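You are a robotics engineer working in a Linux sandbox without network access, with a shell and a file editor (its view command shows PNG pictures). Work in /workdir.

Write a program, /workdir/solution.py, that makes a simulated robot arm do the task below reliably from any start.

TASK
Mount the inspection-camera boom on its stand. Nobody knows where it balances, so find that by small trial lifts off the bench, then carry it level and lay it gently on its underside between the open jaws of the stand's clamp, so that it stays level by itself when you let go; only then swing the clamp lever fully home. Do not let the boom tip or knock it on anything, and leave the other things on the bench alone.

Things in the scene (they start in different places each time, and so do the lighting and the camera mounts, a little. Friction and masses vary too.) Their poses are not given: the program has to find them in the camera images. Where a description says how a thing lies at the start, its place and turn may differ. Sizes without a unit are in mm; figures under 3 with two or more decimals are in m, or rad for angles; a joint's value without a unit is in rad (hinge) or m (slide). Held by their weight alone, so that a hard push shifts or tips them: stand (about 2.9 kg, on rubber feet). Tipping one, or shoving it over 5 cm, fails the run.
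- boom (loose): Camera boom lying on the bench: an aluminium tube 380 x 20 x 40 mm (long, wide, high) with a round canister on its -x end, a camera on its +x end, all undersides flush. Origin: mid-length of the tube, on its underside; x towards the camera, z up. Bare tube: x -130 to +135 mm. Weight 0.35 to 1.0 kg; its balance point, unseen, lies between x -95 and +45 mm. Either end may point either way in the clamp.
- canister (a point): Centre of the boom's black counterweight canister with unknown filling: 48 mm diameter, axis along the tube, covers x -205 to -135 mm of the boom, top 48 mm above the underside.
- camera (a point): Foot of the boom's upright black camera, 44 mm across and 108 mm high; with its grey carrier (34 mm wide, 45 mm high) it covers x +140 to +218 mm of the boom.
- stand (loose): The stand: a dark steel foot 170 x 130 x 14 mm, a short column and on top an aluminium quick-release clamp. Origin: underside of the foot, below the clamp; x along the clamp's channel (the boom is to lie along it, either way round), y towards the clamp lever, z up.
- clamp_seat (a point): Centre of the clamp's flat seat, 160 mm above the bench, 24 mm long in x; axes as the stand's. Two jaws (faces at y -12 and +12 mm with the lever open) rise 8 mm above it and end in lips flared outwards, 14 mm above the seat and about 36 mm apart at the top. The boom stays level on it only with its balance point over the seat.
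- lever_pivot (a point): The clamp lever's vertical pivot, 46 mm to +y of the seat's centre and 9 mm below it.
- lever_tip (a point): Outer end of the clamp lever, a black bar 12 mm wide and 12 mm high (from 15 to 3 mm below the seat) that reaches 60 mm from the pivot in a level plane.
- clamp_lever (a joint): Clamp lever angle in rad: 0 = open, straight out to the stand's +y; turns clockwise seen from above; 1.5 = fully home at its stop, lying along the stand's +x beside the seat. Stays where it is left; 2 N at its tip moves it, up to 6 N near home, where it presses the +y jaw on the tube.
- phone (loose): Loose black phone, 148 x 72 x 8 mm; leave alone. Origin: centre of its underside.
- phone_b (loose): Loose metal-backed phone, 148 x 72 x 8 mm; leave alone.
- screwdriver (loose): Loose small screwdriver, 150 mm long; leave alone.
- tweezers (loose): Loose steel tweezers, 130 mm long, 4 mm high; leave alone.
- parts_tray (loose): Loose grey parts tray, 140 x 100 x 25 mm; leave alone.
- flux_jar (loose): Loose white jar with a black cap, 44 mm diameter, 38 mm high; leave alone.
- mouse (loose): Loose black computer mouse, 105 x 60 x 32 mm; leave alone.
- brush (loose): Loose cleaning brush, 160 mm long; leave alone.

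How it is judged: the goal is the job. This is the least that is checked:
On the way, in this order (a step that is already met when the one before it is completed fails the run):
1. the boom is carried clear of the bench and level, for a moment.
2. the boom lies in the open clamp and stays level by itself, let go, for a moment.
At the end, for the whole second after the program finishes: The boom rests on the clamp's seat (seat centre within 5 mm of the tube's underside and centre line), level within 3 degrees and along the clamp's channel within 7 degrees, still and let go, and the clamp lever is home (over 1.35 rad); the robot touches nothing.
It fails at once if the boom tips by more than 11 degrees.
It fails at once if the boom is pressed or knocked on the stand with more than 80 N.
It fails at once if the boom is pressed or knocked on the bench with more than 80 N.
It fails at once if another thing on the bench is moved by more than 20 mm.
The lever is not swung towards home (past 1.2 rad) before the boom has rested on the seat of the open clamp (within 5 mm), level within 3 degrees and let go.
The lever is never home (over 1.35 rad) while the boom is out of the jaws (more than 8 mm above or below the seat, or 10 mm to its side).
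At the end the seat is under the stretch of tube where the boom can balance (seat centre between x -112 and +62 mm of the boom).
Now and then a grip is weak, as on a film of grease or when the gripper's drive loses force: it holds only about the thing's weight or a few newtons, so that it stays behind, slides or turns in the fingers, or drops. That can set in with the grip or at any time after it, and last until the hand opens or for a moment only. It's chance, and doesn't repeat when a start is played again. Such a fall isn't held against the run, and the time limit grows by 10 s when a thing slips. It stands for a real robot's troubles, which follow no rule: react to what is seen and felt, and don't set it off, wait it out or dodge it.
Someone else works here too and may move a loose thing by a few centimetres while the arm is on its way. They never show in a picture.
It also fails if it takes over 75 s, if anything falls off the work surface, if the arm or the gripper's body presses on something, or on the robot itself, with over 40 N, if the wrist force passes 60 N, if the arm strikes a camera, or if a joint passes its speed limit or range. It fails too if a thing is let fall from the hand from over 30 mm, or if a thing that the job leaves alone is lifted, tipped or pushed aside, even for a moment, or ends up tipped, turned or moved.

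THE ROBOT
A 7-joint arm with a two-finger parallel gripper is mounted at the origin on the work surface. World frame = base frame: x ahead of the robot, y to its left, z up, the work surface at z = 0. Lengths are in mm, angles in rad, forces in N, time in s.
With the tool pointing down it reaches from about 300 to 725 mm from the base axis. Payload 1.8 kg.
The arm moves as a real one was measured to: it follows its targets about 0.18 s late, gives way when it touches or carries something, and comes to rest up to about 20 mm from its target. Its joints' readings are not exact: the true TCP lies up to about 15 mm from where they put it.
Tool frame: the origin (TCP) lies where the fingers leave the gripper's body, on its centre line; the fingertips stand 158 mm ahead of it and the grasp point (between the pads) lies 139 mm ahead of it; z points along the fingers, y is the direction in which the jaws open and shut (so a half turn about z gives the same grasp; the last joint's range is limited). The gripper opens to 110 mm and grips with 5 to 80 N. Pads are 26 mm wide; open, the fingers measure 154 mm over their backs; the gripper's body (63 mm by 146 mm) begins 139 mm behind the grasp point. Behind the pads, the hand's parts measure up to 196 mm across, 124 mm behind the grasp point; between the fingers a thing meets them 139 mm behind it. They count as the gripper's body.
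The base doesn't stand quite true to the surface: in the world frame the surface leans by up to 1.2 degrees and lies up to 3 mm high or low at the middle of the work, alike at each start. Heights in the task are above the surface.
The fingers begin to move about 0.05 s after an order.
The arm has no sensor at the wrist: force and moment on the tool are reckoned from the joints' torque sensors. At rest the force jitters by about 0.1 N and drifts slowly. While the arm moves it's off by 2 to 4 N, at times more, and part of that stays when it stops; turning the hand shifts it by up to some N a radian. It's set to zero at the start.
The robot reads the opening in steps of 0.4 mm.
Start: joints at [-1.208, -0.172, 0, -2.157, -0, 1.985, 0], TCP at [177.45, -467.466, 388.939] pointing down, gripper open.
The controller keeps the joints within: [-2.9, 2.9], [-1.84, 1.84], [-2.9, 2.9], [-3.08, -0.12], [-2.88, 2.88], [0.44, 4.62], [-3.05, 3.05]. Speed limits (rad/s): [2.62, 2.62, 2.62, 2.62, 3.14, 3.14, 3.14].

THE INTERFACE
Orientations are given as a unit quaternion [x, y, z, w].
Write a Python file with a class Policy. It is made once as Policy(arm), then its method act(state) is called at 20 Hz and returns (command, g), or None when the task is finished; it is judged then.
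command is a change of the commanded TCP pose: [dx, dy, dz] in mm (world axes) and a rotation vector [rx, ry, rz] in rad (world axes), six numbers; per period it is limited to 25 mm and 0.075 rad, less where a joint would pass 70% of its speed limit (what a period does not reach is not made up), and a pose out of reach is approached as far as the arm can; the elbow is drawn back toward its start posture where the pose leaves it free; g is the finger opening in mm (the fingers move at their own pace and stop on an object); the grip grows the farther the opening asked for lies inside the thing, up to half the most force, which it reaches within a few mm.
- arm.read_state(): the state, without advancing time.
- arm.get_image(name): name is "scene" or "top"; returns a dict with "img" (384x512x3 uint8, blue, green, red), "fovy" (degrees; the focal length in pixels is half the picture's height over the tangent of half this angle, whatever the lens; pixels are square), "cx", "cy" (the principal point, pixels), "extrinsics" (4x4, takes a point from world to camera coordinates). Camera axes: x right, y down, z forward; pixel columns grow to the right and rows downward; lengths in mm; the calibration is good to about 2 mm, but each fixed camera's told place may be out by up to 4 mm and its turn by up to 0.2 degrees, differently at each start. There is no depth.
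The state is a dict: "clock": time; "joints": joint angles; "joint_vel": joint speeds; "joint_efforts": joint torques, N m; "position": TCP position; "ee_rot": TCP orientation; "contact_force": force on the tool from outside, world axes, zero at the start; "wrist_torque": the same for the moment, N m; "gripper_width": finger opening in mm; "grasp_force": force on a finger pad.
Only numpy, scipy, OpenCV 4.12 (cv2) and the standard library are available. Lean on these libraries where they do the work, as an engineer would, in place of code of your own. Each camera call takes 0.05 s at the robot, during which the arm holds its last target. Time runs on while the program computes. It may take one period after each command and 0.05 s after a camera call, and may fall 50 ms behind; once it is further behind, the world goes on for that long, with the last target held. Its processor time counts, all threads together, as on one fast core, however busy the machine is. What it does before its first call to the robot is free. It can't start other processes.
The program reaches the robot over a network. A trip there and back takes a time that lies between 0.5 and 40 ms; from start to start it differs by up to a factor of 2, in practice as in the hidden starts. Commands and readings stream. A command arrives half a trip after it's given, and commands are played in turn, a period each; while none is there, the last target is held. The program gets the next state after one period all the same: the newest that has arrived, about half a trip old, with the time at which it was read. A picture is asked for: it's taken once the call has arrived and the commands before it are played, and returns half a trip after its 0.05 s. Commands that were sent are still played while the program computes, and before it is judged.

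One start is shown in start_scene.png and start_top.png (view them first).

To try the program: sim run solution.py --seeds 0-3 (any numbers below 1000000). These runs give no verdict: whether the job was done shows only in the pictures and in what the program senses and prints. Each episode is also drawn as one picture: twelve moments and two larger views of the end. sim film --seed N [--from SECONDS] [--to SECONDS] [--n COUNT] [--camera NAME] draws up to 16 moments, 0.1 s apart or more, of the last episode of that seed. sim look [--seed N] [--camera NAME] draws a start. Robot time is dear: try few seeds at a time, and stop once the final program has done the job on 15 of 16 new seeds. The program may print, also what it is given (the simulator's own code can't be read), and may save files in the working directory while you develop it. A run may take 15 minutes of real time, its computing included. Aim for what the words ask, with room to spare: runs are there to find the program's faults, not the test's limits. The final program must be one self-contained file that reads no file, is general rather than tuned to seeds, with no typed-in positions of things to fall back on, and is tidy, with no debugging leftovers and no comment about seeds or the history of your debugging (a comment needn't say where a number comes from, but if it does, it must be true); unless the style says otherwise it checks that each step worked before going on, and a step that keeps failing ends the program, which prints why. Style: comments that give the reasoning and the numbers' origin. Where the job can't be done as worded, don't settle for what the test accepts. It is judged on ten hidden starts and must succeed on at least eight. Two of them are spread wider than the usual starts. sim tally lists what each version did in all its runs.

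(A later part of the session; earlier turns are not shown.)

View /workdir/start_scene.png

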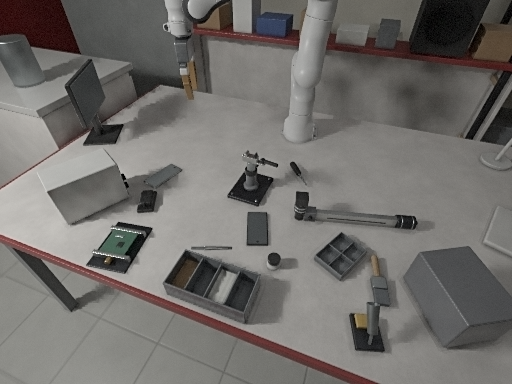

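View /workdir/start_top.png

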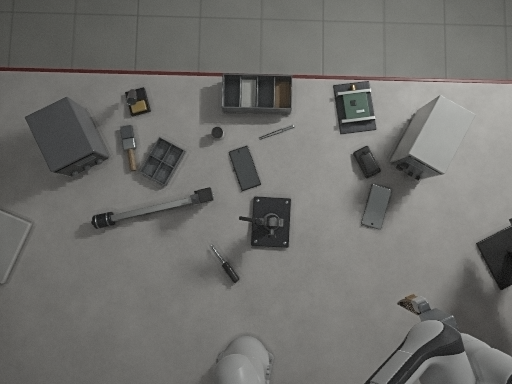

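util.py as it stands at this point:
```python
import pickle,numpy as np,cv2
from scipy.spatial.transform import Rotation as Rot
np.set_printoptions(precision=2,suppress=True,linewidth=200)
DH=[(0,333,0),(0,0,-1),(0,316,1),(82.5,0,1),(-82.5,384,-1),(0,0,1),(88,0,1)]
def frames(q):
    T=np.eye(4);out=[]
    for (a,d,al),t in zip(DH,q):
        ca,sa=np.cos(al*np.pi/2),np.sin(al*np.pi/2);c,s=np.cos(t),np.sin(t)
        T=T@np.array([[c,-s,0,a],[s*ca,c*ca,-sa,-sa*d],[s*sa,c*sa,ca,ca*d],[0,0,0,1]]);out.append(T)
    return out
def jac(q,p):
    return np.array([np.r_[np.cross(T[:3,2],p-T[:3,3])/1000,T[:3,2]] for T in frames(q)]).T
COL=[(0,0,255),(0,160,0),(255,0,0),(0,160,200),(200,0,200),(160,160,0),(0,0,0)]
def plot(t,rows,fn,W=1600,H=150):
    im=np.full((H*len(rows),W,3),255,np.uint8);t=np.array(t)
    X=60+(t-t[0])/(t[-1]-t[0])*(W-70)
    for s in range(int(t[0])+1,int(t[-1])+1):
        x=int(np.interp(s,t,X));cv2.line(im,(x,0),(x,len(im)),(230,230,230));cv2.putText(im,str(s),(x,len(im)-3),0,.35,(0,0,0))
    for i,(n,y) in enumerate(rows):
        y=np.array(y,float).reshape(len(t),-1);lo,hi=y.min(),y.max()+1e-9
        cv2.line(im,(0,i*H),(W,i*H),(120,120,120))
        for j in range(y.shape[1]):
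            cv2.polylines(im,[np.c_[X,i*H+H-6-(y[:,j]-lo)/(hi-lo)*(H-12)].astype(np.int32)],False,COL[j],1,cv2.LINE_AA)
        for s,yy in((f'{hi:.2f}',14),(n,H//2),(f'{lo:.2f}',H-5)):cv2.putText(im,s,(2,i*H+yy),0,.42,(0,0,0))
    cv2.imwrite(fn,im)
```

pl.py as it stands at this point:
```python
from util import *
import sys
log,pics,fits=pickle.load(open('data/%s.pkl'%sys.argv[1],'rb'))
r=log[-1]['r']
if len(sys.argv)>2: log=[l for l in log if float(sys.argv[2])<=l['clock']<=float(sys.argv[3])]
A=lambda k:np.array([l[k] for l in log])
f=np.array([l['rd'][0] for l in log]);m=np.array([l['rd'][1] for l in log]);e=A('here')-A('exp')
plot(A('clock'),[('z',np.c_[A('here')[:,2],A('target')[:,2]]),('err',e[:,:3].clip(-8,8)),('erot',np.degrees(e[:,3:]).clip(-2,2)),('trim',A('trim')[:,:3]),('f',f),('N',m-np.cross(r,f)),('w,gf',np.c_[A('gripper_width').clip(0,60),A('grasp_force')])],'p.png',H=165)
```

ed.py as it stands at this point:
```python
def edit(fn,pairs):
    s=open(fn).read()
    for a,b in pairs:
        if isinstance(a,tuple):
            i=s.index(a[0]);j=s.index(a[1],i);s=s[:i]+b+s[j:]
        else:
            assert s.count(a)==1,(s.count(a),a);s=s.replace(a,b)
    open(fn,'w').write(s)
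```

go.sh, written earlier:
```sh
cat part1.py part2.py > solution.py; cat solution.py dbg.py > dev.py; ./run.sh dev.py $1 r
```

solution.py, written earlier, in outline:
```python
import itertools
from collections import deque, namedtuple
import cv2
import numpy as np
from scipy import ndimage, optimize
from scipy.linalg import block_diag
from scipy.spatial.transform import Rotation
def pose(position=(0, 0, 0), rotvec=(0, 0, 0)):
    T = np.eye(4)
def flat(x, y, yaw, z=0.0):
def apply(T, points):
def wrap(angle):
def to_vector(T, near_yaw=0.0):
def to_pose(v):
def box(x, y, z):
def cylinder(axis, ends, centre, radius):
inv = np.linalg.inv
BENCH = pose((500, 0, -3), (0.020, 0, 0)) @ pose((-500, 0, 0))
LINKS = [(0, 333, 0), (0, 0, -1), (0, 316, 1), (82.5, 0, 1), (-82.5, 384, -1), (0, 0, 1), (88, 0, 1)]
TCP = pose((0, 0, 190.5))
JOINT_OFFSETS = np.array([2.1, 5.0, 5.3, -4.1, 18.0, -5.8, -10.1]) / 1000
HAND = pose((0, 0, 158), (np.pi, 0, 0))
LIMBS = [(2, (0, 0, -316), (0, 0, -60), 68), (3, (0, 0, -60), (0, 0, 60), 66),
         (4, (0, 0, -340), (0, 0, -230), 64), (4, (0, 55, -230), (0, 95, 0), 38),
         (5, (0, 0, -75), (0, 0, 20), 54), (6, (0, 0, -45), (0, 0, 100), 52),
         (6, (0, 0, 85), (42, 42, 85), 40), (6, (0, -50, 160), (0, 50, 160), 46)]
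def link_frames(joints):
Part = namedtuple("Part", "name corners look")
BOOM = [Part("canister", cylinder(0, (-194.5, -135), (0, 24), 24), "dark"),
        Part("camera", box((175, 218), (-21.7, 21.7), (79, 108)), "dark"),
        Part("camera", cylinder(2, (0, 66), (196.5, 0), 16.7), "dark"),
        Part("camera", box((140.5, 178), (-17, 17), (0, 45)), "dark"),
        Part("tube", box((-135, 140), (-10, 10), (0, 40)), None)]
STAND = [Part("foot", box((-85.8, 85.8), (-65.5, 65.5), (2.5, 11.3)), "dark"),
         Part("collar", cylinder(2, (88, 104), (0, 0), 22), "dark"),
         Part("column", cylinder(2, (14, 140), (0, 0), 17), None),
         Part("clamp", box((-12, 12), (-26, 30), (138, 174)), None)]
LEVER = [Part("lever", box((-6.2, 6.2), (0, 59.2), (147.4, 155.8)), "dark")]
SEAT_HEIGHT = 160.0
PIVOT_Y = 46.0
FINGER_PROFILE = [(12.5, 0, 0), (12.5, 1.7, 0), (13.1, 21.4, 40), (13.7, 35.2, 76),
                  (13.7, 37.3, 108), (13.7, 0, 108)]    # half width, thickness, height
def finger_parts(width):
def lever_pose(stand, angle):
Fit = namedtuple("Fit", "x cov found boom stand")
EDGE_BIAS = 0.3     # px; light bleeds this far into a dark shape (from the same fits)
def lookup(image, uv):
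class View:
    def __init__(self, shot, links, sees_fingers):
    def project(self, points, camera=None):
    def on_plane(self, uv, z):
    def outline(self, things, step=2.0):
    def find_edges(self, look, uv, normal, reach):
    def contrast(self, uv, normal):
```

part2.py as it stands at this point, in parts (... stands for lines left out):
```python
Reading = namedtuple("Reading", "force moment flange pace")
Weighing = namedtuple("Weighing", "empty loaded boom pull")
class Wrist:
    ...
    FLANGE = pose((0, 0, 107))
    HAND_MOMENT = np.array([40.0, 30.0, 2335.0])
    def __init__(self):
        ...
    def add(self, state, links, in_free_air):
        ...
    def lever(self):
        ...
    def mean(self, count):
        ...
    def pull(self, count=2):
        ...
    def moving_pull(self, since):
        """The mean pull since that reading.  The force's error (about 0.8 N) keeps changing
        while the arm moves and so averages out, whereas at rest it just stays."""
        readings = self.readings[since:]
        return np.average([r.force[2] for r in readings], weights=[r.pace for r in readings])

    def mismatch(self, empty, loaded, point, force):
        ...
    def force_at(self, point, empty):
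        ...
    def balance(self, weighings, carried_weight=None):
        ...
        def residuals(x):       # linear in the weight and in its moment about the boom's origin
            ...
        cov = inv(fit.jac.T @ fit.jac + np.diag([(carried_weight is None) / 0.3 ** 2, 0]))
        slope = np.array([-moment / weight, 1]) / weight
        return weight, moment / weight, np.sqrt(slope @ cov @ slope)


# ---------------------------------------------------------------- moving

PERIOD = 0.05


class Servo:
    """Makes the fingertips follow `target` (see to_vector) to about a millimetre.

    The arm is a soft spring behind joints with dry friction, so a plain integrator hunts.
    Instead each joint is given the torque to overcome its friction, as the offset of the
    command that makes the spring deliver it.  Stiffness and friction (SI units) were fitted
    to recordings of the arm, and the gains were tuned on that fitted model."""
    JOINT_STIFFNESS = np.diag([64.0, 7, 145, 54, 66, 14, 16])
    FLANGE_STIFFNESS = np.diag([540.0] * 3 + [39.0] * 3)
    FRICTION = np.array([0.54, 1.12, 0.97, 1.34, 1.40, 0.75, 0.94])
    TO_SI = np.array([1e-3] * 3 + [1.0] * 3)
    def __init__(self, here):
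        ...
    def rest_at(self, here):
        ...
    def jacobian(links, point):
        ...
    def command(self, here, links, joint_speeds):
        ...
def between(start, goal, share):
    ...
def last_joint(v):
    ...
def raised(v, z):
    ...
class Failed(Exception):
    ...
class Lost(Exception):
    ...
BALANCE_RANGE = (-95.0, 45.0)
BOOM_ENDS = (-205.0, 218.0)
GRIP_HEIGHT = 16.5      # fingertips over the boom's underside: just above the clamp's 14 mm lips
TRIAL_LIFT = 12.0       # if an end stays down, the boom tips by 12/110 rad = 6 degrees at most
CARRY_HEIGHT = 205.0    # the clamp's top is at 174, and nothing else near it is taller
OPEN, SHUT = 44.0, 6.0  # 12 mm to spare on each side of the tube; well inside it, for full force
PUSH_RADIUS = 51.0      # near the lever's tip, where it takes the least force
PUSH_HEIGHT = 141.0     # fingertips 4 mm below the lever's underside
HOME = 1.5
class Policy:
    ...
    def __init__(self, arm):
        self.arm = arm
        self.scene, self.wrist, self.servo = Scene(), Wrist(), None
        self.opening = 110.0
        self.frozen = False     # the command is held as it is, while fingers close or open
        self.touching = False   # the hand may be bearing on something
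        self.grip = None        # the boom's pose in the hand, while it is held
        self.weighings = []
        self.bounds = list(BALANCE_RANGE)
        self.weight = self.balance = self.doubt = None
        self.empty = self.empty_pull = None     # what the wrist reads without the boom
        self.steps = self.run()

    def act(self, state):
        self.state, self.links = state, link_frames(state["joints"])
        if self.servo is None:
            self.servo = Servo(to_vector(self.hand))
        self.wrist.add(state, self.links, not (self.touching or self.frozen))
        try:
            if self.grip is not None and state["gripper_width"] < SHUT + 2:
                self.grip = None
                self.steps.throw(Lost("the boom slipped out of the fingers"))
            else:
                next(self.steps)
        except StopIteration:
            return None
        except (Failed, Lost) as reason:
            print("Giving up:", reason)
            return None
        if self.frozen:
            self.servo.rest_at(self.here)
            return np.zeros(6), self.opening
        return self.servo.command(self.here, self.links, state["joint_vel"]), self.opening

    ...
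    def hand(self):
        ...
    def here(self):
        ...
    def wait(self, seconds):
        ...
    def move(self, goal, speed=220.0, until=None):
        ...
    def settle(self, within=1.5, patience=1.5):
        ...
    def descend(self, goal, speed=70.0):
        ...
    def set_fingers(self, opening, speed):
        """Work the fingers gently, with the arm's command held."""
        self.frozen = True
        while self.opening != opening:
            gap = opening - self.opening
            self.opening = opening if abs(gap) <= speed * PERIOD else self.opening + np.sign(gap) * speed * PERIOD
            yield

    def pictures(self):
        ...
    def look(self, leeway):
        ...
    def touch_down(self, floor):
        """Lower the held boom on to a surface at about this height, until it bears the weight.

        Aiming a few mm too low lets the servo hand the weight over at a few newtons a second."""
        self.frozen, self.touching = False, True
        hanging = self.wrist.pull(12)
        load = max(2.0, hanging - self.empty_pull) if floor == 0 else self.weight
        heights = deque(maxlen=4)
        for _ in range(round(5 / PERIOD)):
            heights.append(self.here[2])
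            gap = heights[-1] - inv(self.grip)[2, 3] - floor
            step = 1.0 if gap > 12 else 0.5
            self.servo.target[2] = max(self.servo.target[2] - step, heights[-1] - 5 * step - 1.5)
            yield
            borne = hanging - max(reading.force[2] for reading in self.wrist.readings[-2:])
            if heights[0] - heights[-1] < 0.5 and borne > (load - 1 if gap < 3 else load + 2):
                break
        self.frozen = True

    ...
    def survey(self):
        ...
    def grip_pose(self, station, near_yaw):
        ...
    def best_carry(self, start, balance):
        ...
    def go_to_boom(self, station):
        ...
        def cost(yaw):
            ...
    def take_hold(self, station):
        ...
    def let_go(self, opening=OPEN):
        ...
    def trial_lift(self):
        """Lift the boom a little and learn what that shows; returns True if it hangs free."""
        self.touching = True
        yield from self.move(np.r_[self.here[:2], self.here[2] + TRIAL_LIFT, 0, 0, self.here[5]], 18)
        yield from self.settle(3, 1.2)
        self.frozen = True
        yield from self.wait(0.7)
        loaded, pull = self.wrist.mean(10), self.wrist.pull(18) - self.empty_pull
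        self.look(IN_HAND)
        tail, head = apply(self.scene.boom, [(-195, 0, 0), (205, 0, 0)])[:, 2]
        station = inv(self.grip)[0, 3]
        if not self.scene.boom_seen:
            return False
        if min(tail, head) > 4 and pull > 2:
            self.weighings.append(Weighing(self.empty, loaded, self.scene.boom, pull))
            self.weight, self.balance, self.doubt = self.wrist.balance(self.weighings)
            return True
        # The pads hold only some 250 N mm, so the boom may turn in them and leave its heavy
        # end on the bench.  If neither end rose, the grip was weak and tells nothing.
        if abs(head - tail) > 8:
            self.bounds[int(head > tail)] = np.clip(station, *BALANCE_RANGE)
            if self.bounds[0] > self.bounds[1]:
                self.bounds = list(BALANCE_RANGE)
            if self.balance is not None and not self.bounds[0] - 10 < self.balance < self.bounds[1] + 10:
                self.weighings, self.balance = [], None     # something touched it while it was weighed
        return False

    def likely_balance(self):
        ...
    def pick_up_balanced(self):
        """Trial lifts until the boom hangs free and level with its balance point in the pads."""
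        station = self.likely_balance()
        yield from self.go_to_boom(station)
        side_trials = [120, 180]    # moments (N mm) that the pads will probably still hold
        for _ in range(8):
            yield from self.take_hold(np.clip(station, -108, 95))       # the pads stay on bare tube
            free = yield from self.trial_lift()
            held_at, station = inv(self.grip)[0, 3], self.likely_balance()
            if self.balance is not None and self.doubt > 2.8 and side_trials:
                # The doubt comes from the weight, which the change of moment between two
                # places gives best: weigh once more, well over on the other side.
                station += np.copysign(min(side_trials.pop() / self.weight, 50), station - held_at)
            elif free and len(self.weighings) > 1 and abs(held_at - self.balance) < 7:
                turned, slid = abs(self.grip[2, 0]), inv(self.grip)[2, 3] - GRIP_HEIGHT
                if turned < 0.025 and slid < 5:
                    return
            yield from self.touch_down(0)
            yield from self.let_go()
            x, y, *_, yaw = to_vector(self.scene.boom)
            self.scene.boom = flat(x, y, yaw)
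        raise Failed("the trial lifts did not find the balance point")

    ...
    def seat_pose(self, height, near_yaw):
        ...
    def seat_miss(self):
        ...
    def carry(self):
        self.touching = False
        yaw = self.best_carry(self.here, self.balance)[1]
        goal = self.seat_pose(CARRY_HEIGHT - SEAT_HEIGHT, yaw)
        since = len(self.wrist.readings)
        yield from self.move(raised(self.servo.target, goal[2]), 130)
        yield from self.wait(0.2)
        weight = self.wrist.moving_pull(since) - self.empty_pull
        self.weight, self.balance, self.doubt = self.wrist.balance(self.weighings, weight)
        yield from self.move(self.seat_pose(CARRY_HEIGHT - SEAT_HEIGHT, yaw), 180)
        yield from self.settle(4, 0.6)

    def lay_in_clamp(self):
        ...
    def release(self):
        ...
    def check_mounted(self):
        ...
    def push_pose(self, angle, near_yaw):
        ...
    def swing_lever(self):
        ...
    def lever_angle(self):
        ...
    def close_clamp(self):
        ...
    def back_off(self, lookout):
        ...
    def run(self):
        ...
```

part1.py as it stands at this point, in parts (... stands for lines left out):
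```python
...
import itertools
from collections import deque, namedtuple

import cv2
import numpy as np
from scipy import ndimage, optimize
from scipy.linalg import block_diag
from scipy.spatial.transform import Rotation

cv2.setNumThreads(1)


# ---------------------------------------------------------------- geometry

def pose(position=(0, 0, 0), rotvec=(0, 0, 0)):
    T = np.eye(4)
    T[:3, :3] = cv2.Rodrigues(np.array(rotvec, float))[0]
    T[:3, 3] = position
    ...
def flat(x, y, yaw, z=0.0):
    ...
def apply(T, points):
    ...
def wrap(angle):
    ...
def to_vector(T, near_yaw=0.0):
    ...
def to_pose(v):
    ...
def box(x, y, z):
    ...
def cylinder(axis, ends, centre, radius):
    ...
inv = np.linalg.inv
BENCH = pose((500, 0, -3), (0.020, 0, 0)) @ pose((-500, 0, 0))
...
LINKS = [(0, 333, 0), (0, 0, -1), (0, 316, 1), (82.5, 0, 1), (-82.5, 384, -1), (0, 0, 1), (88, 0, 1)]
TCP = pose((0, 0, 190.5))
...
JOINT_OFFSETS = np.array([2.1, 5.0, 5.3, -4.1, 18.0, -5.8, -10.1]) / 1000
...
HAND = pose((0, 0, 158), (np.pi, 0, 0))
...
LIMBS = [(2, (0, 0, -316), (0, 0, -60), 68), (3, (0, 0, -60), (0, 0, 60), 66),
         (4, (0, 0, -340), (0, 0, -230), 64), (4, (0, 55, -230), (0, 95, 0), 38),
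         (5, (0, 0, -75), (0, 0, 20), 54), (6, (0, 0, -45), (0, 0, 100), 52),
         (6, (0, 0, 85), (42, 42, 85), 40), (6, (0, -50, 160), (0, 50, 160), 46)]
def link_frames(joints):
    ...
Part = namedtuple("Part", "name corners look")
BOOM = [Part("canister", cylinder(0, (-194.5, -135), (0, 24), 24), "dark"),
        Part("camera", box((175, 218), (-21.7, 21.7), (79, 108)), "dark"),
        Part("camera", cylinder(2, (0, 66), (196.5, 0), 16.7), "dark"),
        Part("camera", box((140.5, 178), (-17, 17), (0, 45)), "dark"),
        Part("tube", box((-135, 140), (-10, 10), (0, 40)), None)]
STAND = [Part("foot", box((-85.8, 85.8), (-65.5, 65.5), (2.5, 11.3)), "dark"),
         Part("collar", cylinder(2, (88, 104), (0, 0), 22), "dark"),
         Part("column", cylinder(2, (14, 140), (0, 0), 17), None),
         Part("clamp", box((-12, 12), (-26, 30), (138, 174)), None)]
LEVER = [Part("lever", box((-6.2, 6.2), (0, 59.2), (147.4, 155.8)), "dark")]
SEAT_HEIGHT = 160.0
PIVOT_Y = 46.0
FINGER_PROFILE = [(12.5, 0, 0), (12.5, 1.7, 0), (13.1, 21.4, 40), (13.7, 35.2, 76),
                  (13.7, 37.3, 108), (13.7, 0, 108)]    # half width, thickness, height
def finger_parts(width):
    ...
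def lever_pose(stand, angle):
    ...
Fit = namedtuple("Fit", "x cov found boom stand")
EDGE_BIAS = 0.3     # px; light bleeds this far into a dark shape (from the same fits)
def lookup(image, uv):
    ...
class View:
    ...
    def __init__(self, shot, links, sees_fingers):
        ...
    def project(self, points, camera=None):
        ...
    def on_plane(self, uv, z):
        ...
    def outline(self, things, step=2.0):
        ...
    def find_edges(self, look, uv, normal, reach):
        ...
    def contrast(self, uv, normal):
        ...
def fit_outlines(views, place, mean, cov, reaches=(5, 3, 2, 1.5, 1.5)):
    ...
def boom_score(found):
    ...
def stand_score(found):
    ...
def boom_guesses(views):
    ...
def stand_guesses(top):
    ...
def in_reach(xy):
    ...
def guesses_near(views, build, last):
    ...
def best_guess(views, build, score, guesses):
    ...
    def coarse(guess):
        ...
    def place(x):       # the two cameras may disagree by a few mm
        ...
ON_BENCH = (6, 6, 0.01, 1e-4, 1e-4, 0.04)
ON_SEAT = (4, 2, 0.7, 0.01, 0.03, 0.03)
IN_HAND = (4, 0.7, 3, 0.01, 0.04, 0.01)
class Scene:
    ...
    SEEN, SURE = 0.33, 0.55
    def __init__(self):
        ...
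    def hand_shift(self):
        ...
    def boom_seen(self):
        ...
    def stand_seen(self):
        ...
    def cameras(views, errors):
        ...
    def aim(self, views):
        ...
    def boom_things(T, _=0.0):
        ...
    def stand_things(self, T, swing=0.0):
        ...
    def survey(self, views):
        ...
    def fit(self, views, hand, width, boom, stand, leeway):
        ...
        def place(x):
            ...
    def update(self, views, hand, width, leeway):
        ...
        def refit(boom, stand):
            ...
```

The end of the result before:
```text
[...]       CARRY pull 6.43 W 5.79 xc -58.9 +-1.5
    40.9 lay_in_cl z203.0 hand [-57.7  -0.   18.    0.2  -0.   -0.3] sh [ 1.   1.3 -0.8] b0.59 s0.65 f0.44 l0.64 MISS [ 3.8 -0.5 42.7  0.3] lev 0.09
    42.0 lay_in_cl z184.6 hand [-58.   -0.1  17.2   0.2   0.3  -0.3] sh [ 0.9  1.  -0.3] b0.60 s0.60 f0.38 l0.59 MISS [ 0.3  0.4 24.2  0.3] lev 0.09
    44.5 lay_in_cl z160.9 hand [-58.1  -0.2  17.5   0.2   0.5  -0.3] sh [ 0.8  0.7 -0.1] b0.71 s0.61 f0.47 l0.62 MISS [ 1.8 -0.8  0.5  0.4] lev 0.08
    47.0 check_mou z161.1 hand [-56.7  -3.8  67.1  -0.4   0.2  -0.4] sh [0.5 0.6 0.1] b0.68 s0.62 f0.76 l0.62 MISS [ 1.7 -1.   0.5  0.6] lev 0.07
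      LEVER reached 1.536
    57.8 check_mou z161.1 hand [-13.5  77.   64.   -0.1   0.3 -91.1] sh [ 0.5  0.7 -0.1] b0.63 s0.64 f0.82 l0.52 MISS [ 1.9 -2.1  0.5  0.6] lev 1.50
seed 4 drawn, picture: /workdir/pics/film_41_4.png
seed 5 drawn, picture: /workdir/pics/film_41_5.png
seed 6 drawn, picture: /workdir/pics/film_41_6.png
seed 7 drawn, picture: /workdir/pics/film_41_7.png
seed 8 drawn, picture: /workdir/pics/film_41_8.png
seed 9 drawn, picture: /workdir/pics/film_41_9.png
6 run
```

```bash
cd /workdir; cat > a9.py <<'E'
from util import *
from solution import *
np.set_printoptions(precision=3)
G=[]
for k in (4,5,6,7,8,9):
    log,pics,fits=pickle.load(open('data/r%02d.pkl'%k,'rb'));r=log[-1]['r']
    f=np.array([l['rd'][0] for l in log]);m=np.array([l['rd'][1] for l in log]);R=np.array([l['rd'][2][:3,:3] for l in log]);t=np.array([l['clock'] for l in log])
    p=np.array([l['position'] for l in log]);v=np.gradient(p,t,axis=0);a=np.gradient(v,t,axis=0)/1000
    gf=np.array([l['grasp_force'] for l in log]);free=np.array([l['grasp_force']<.05 and (l['where'][-1:] in (['move'],['settle'])) for l in log])
    mv=free&(np.linalg.norm(v,axis=1)>15)
    X=np.c_[np.ones(len(t)),np.tanh(v[:,2]/20),v[:,2]/100,a[:,2]]
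    print(k,np.linalg.lstsq(X[mv],f[mv,2],rcond=None)[0],'up',f[free&(v[:,2]>20),2].mean(),'down',f[free&(v[:,2]<-20),2].mean(),'flat',f[mv&(abs(v[:,2])<20),2].mean())
    st=(gf<.05)&(np.linalg.norm(a,axis=1)<.05)&(np.linalg.norm(v,axis=1)<10)
    G.append((f[st],m[st],R[st],r))
def res(x):
    o=[]
    for k,(f,m,R,r) in enumerate(G):
        dg=R.transpose(0,2,1)@np.array([x[0],x[1],0]);y=x[2+6*k:8+6*k];o.append(m-np.cross(r+y[:3],f)-np.cross([0,0,2335],dg)-y[3:])
    return np.concatenate([np.concatenate(o).ravel()]+[x[2+6*k:5+6*k]*8 for k in range(len(G))])
s=optimize.least_squares(res,np.zeros(2+6*len(G)),loss='soft_l1',f_scale=15);print(s.x[:2],np.median(abs(s.fun)),s.x[2:].reshape(-1,6))
E
python3 a9.py; python3 pl.py r09 10 24
```

View /workdir/p.png

```text
4 [-0.015  0.214  0.251  1.818] up 0.5664086753247708 down -0.4576165718381574 flat -0.10894493809043741
5 [-0.083  0.042  0.313  2.066] up -0.03333631761425352 down -0.5979810311559984 flat 0.056362957920846724
6 [ 0.004 -0.155  0.349  1.147] up 0.04822938131787855 down -0.2450352473963597 flat 0.036635827879619214
7 [-0.092  0.261 -0.018  1.582] up 0.2386722778974438 down -0.3622945136338342 flat -0.13548887584863317
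8 [0.452 0.388 0.045 1.883] up 0.8297100131322032 down -0.010287975872457814 flat 0.47269804800755244
9 [1.66  0.26  0.147 2.113] up 1.842795431857864 down 1.1429918862611383 flat 1.7626425791518716
[-0.011 -0.013] 7.944285946307385 [[-3.126  1.551 -0.232 24.665  7.457 -4.016]
 [-0.314 -2.257  1.877 28.658 14.387  3.2  ]
 [-2.974  5.831 -1.112 22.246  9.31   1.347]
 [ 0.753 -0.666  1.397 22.265 11.141  0.82 ]
 [-0.3   -2.779 -4.002 27.769 11.376 -4.479]
 [-1.756 -0.663 -2.975 19.56   9.402  1.141]]
```

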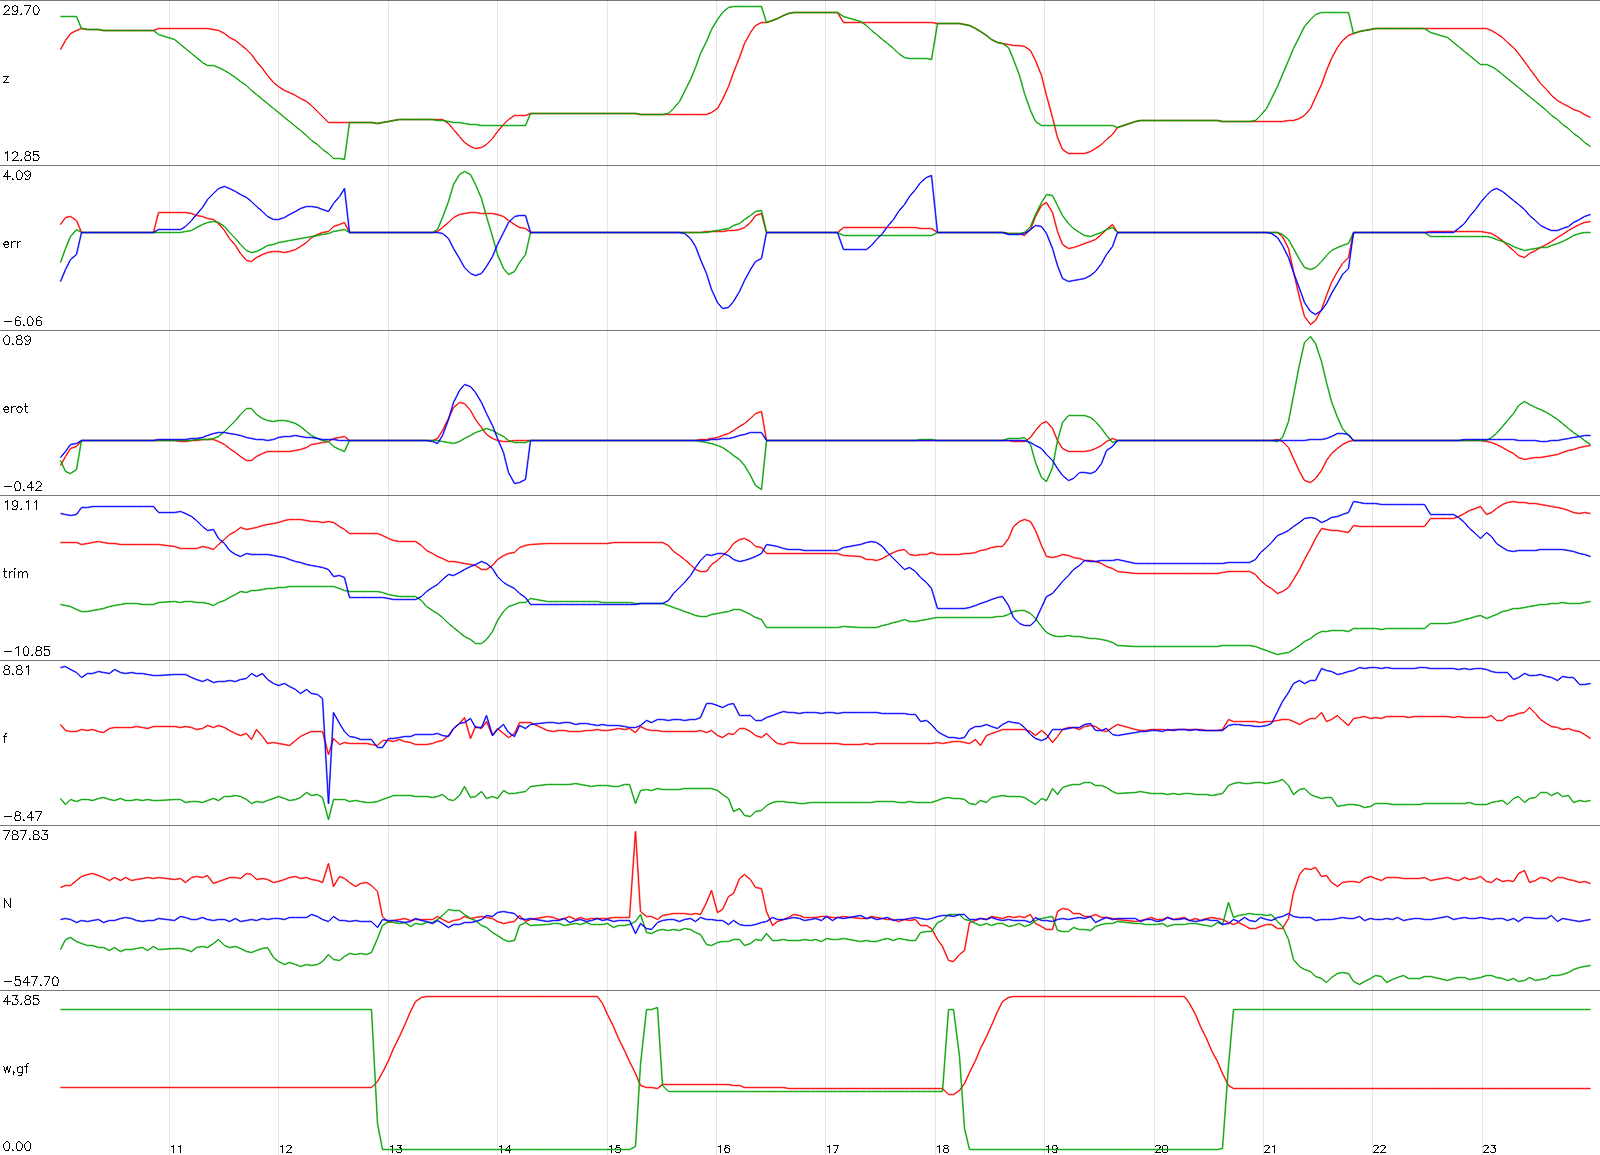

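```bash
cd /workdir; python3 - <<'E'
from ed import edit
edit('part2.py',[
('''        while the arm moves and so averages out, whereas at rest it just stays."""
        readings = self.readings[since:]
        return np.average([r.force[2] for r in readings], weights=[r.pace for r in readings])
''','''        while the arm moves and so averages out, all but a drag against the motion (0.37 N in
        recordings of the empty hand)."""
        force, _, flange, pace = map(np.array, zip(*self.readings[since:]))
        drag = 0.37 * np.tanh(np.gradient(flange[:, 2, 3]) / PERIOD / 30)
        return np.average(force[:, 2] - drag, weights=pace)
'''),
('''PERIOD = 0.05


''',''),
('''        self.frozen = True
        yield from self.wait(0.45)
        self.empty =''','''        self.frozen, self.opening = True, 32.0
        yield from self.wait(0.45)
        self.empty ='''),
('''        self.grip = None
        yield from self.set_fingers(opening, 70)
        yield from self.wait(0.1)
''','''        self.grip, self.opening = None, max(self.opening, self.state["gripper_width"] - 2)
        yield from self.set_fingers(opening, 110)
        yield from self.wait(0.1)
'''),
('''self.wrist.pull(18) - self.empty_pull''','''self.wrist.pull(14) - self.empty_pull'''),
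('''            if self.balance is not None and self.doubt > 2.8 and side_trials:''','''            late = self.state["clock"] > 42     # one more lift and the mounting take 30 s
            if self.balance is not None and self.doubt > 2.8 and side_trials and not late:'''),
("elif free and len(self.weighings) > 1 and abs(held_at - self.balance) < 7:","elif free and (late or len(self.weighings) > 1) and abs(held_at - self.balance) < (15 if late else 8):"),
('''        yield from self.move(raised(self.servo.target, goal[2]), 130)
''','''        start, width = self.here, self.state["gripper_width"]

        def weakening():    # the drive loses force, the tube nears the soft tips, or the load goes
            return (self.state["grasp_force"] < 32 or self.state["gripper_width"] < width - 1
                    or self.wrist.pull(4) - self.empty_pull < self.weight / 2 - 1)

        if (yield from self.move(raised(start, goal[2]), 130, weakening)):
            # Its place on the bench is still right below, and known to be clear.
            yield from self.move(raised(start, start[2] + 8), 200)
            yield from self.settle(4, 0.4)
            self.look(IN_HAND)
            yield from self.touch_down(0)
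            raise Lost("the grip grew weak")
'''),
])
edit('part1.py',[('''cv2.setNumThreads(1)
''','''cv2.setNumThreads(1)
PERIOD = 0.05
''')])
edit('dbg.py',[("        v=s.servo\n","""        v=s.servo
        weak=s.grip is not None and (st['grasp_force']<35 or st['gripper_width']<17) and s.opening<7
        if weak and not s.last: print('  WEAK %.1f'%st['clock'],'%.1f %.1f'%(st['grasp_force'],st['gripper_width']),s.where())
        s.last=weak
""")])
E
cat > br.sh <<'E'
grep -v -e take_hold -e survey -e go_to -e trial_lif -e printed -e drawn -e KEY out.txt | sed -e 's/hand \[.*sh \[[^]]*\]//' -e 's/peaks (forces.*limit)://' -e 's/alone/ /'
E
./go.sh 10-19 >/dev/null; bash br.sh
```

```text
seed 10: ran (51.87 s, 0.35 s of it while the program computed)
   {'wrist_N': 9.48, 'joint_speed': 0.5}
      LIFT free at -27.1 pull 10.91 W 8.11 xc -50.8 +-3.0   [  8.1 -50.8   3. ] r [-118.   130.   -89.4]
      LIFT not free [-72.2  45. ]
      LIFT free at -37.7 pull 8.70 W 8.17 xc -50.8 +-1.9   [  8.2 -51.    2.4] r [-117.1  130.3  -89. ]
      LIFT free at -50.2 pull 8.48 W 8.23 xc -48.5 +-1.4   [  8.3 -46.1   2.1] r [-115.5  129.7  -89.2]
      CARRY pull 8.36 W 8.22 xc -48.7 +-1.5
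    33.8 lay_in_cl z203.3  b0.67 s0.75 f0.29 l0.74 MISS [ 2.7  3.2 43.3 -0. ] lev 0.16
    35.0 lay_in_cl z181.3  b0.77 s0.65 f0.32 l0.74 MISS [ 0.6  0.4 21.7 -0.4] lev 0.16
    37.5 lay_in_cl z160.9  b0.74 s0.65 f0.33 l0.73 MISS [ 1.1 -2.3  0.9 -0. ] lev 0.17
    39.9 check_mou z160.7  b0.74 s0.65 f0.70 l0.73 MISS [ 1.2 -2.3  0.9 -0.2] lev 0.17
      LEVER reached 1.539
    50.4 check_mou z160.6  b0.75 s0.62 f0.68 l0.58 MISS [ 1.1 -2.1  0.9 -0.3] lev 1.53
seed 11: ran (37.08 s, 0.34 s of it while the program computed)
   {'wrist_N': 7.29, 'joint_speed': 0.36}
      LIFT free at -25.0 pull 7.32 W 6.59 xc -16.9 +-2.3   [  6.6 -16.9   2.3] r [ 50.9 -15.  -17.9]
      LIFT free at -16.3 pull 5.83 W 6.06 xc -19.4 +-2.3   [  5.9 -19.3   2.9] r [ 51.1 -15.  -17.7]
      CARRY pull 6.10 W 6.07 xc -19.4 +-2.3
    19.4 lay_in_cl z202.3  b0.64 s0.78 f0.45 l0.73 MISS [ 1.7 -2.7 42.4 -0.1] lev 0.12
    20.9 lay_in_cl z181.5  b0.67 s0.67 f0.40 l0.75 MISS [-1.4  0.4 21.5 -0. ] lev 0.12
    23.2 lay_in_cl z160.0  b0.64 s0.68 f0.36 l0.74 MISS [-0.1  1.6  0.  -0.2] lev 0.12
    25.6 check_mou z159.9  b0.67 s0.69 f0.72 l0.75 MISS [-0.2  1.6 -0.  -0.2] lev 0.12
      LEVER reached 1.516
    35.7 check_mou z159.8  b0.67 s0.67 f0.74 l0.68 MISS [-0.  -2.2 -0.1 -0.1] lev 1.52
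seed 12: ran (45.18 s, 0.38 s of it while the program computed)
   {'wrist_N': 7.67, 'joint_speed': 0.42}
      LIFT not free [-24.5  45. ]
      LIFT free at 18.4 pull 4.04 W 4.53 xc 28.2 +-1.7   [ 4.5 28.2  1.7] r [  63.9 -176.5 -220.6]
      LIFT free at 28.0 pull 5.21 W 4.53 xc 29.5 +-1.3   [ 4.5 31.   2. ] r [  63.9 -176.2 -219.7]
      CARRY pull 4.65 W 4.53 xc 29.9 +-1.3
    27.5 lay_in_cl z204.8  b0.67 s0.63 f0.50 l0.69 MISS [-0.  -1.1 45.1  0.6] lev 0.16
    29.1 lay_in_cl z181.6  b0.70 s0.61 f0.50 l0.68 MISS [-1.2 -0.1 21.5 -0.2] lev 0.16
    31.4 lay_in_cl z159.6  b0.68 s0.61 f0.46 l0.66 MISS [ 1.8  0.5 -0.3  0.2] lev 0.16
    33.9 check_mou z159.6  b0.67 s0.60 f0.81 l0.66 MISS [ 1.7  0.3 -0.2  0.3] lev 0.16
      LEVER reached 1.521
    43.7 check_mou z159.6  b0.77 s0.60 f0.74 l0.32 MISS [ 2.  -2.8 -0.2  0.4] lev 1.46
seed 13: ran (50.55 s, 0.57 s of it while the program computed)
   {'wrist_N': 7.17, 'joint_speed': 0.3}; upsets: ['boom was moved 32 mm at 2.6 s']
      LIFT free at -24.0 pull 6.55 W 6.44 xc -12.9 +-7.1   [  6.4 -12.9   7.1] r [-146.3    2.4    6. ]
      LIFT free at 15.6 pull 7.43 W 5.95 xc 1.0 +-5.5   [  7.4 -23.9   4.3] r [-146.4    1.9    6. ]
      LIFT free at -18.7 pull 5.13 W 5.97 xc 1.0 +-5.2   [ 5.1 29.5 10.9] r [-146.1    1.5    6.6]
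      LIFT free at 0.8 pull 5.11 W 5.86 xc 4.5 +-5.0   [ 5.  29.9  9.9] r [-145.1    1.2    6.8]
      CARRY pull 6.63 W 6.20 xc -3.8 +-4.5
    32.6 lay_in_cl z204.8  b0.77 s0.79 f0.61 l0.71 MISS [-1.2  2.4 44.8  0. ] lev 0.19
    34.2 lay_in_cl z181.7  b0.75 s0.79 f0.61 l0.70 MISS [ 0.   0.8 21.7 -0.2] lev 0.19
    37.0 lay_in_cl z159.6  b0.75 s0.77 f0.58 l0.70 MISS [ 1.5  0.3 -0.4 -0. ] lev 0.19
    39.4 check_mou z159.6  b0.78 s0.79 f0.82 l0.71 MISS [ 1.6  0.3 -0.4 -0.1] lev 0.19
      LEVER reached 1.521
    49.0 check_mou z159.6  b0.76 s0.53 f0.73 l0.00 MISS [ 1.5 -2.7 -0.4 -0. ] lev 1.52
seed 14: ran (44.64 s, 0.38 s of it while the program computed)
   {'wrist_N': 8.03, 'joint_speed': 0.33}
      LIFT not free [-23.8  45. ]
      LIFT free at 16.6 pull 5.35 W 4.97 xc 30.2 +-1.9   [ 5.  30.2  1.9] r [-28.  -95.6 -41.5]
      LIFT free at 30.6 pull 4.26 W 5.10 xc 29.1 +-1.2   [ 5.2 28.4  1.5] r [-27.6 -95.6 -40.8]
      CARRY pull 4.99 W 5.09 xc 29.2 +-1.2
    26.5 lay_in_cl z204.7  b0.72 s0.66 f0.46 l0.74 MISS [-1.8  2.  44.8  0.1] lev 0.04
    28.1 lay_in_cl z182.5  b0.71 s0.65 f0.45 l0.73 MISS [ 0.8  1.3 22.6  0.1] lev 0.05
    30.4 lay_in_cl z159.8  b0.68 s0.66 f0.41 l0.73 MISS [ 0.6 -0.4 -0.2  0.2] lev 0.04
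    32.8 check_mou z159.9  b0.69 s0.66 f0.73 l0.74 MISS [ 0.6 -0.5 -0.1 -0. ] lev 0.04
      LEVER reached 1.520
    43.2 check_mou z159.8  b0.72 s0.64 f0.75 l0.64 MISS [ 0.6 -2.3 -0.2  0. ] lev 1.51
seed 15: ran (42.99 s, 0.47 s of it while the program computed)
   {'wrist_N': 9.45, 'joint_speed': 0.26}
      LIFT free at -25.8 pull 7.75 W 8.21 xc -42.9 +-2.4   [  8.2 -42.9   2.4] r [ 122.6  -83.1 -121.8]
      LIFT free at -42.5 pull 8.58 W 8.31 xc -43.4 +-1.9   [  8.4 -43.6   2.8] r [ 122.   -82.5 -121.6]
      CARRY pull 8.06 W 8.28 xc -43.1 +-1.9
    20.7 lay_in_cl z200.8  b0.50 s0.63 f0.46 l0.72 MISS [-0.1 -0.5 41.9 -1.5] lev 0.19
    22.8 lay_in_cl z182.2  b0.52 s0.63 f0.59 l0.72 MISS [-0.6  3.  20.4  2.4] lev 0.19
    24.1 lay_in_cl z183.4  b0.66 s0.65 f0.57 l0.72 MISS [-0.9  0.5 23.9 -0.7] lev 0.19
    25.2 lay_in_cl z183.3  b0.62 s0.66 f0.61 l0.73 MISS [-1.6 -0.5 23.7 -0.5] lev 0.19
    28.2 lay_in_cl z159.9  b0.59 s0.71 f0.56 l0.77 MISS [-0.5  0.7  0.  -0.2] lev 0.20
    30.6 check_mou z160.2  b0.67 s0.71 f0.59 l0.77 MISS [-0.9  0.7  0.1  0.2] lev 0.20
      LEVER reached 1.542
    41.6 check_mou z159.8  b0.65 s0.69 f0.77 l0.81 MISS [-0.7 -2.5  0.  -0.3] lev 1.52
seed 16: ran (45.7 s, 0.39 s of it while the program computed)
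   {'wrist_N': 8.46, 'joint_speed': 0.24}; upsets: ['boom was moved 20 mm at 2.9 s']
      LIFT not free [-95.  -24.2]
      LIFT free at -69.3 pull 7.47 W 7.29 xc -63.1 +-2.3   [  7.3 -63.1   2.3] r [-94.3 105.5 212.8]
      LIFT free at -61.9 pull 7.99 W 7.27 xc -63.1 +-1.7   [  7.2 -63.1   2.3] r [-94.5 105.4 212.6]
      CARRY pull 7.25 W 7.26 xc -63.2 +-1.7
    28.1 lay_in_cl z205.5  b0.79 s0.54 f0.34 l0.48 MISS [-0.2  0.1 45.2  0.3] lev 0.11
    29.6 lay_in_cl z182.8  b0.79 s0.56 f0.32 l0.46 MISS [ 0.7 -1.8 22.8  0. ] lev 0.11
    32.2 lay_in_cl z160.2  b0.75 s0.56 f0.32 l0.47 MISS [ 1.3 -0.6  0.2 -0. ] lev 0.11
    34.6 check_mou z160.2  b0.70 s0.56 f0.72 l0.46 MISS [ 2.1 -1.3  0.2  0. ] lev 0.11
      LEVER reached 1.508
    44.3 check_mou z160.2  b0.71 s0.58 f0.72 l0.53 MISS [ 1.3 -2.9  0.4 -0.1] lev 1.51
seed 17: ran (37.4 s, 0.38 s of it while the program computed)
   {'wrist_N': 7.06, 'joint_speed': 0.25}
      LIFT free at -23.9 pull 6.36 W 5.66 xc -5.4 +-1.8   [ 5.7 -5.4  1.8] r [ -50.   176.3 -194.5]
      LIFT free at -6.3 pull 6.74 W 5.66 xc -5.7 +-1.3   [ 5.7 -5.9  1.7] r [ -49.7  176.2 -193.2]
      CARRY pull 5.38 W 5.65 xc -6.3 +-1.3
    20.2 lay_in_cl z205.9  b0.68 s0.76 f0.56 l0.97 MISS [-1.1  1.1 45.9 -0.1] lev -0.00
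    21.7 lay_in_cl z181.6  b0.57 s0.75 f0.58 l0.95 MISS [-1.6  0.2 21.5  0.1] lev 0.00
    23.8 lay_in_cl z160.9  b0.53 s0.71 f0.56 l0.78 MISS [1.  1.5 0.9 0. ] lev 0.00
    26.2 check_mou z160.9  b0.58 s0.71 f0.61 l0.79 MISS [ 0.7  1.4  0.9 -0.2] lev 0.00
      LEVER reached 1.527
    36.0 check_mou z160.9  b0.52 s0.69 f0.84 l0.74 MISS [ 1.  -2.3  0.9  0.2] lev 1.51
seed 18: ran (41.28 s, 0.5 s of it while the program computed)
   {'wrist_N': 6.44, 'joint_speed': 0.34}; upsets: ['boom was moved 35 mm at 4.4 s']
      LIFT free at -25.3 pull 5.46 W 5.57 xc -32.1 +-2.4   [  5.6 -32.1   2.4] r [-110.7 -130.6   11.3]
      LIFT free at -32.3 pull 4.52 W 5.50 xc -34.1 +-1.6   [  5.4 -35.7   2.2] r [-110.5 -130.4   11.3]
      CARRY pull 5.48 W 5.50 xc -34.5 +-1.6
    23.1 lay_in_cl z205.4  b0.61 s0.64 f0.36 l0.63 MISS [ 1.5  3.5 45.3  0.2] lev 0.08
    24.5 lay_in_cl z180.8  b0.65 s0.68 f0.38 l0.63 MISS [-0.5  0.9 20.9 -0.2] lev 0.08
    26.9 lay_in_cl z159.4  b0.64 s0.73 f0.39 l0.79 MISS [ 1.1 -2.2 -0.5 -0.3] lev 0.08
    29.3 check_mou z159.4  b0.67 s0.75 f0.65 l0.78 MISS [ 1.2 -2.2 -0.4 -0.2] lev 0.07
      LEVER reached 1.531
    39.8 check_mou z159.4  b0.65 s0.48 f0.69 l0.00 MISS [ 0.9 -2.5 -0.3 -0.4] lev 1.53
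seed 19: ran (46.75 s, 0.49 s of it while the program computed)
   {'wrist_N': 9.56, 'joint_speed': 0.42}
      LIFT not free [-95. -26.]
      LIFT free at -68.2 pull 7.80 W 8.35 xc -67.0 +-2.4   [  8.3 -67.    2.4] r [-71.6 -33.1 -17.2]
      LIFT free at -66.3 pull 8.60 W 8.43 xc -65.9 +-2.0   [  8.6 -64.4   2.4] r [-71.6 -33.2 -17.1]
      CARRY pull 8.50 W 8.47 xc -65.6 +-2.0
    28.7 lay_in_cl z205.5  b0.65 s0.74 f0.45 l0.63 MISS [ 3.   3.5 45.7 -0.2] lev 0.19
    29.9 lay_in_cl z181.6  b0.72 s0.76 f0.49 l0.65 MISS [-0.9 -1.1 21.4  0.2] lev 0.19
    32.7 lay_in_cl z160.3  b0.65 s0.76 f0.53 l0.67 MISS [ 1.5 -2.2  0.5 -0.2] lev 0.19
    35.1 check_mou z160.1  b0.72 s0.76 f0.81 l0.67 MISS [ 1.7 -2.2  0.5 -0.3] lev 0.19
      LEVER reached 1.533
    45.2 check_mou z160.4  b0.69 s0.53 f0.81 l0.00 MISS [ 1.4 -1.6  0.6 -0.1] lev 1.53
10 run
```

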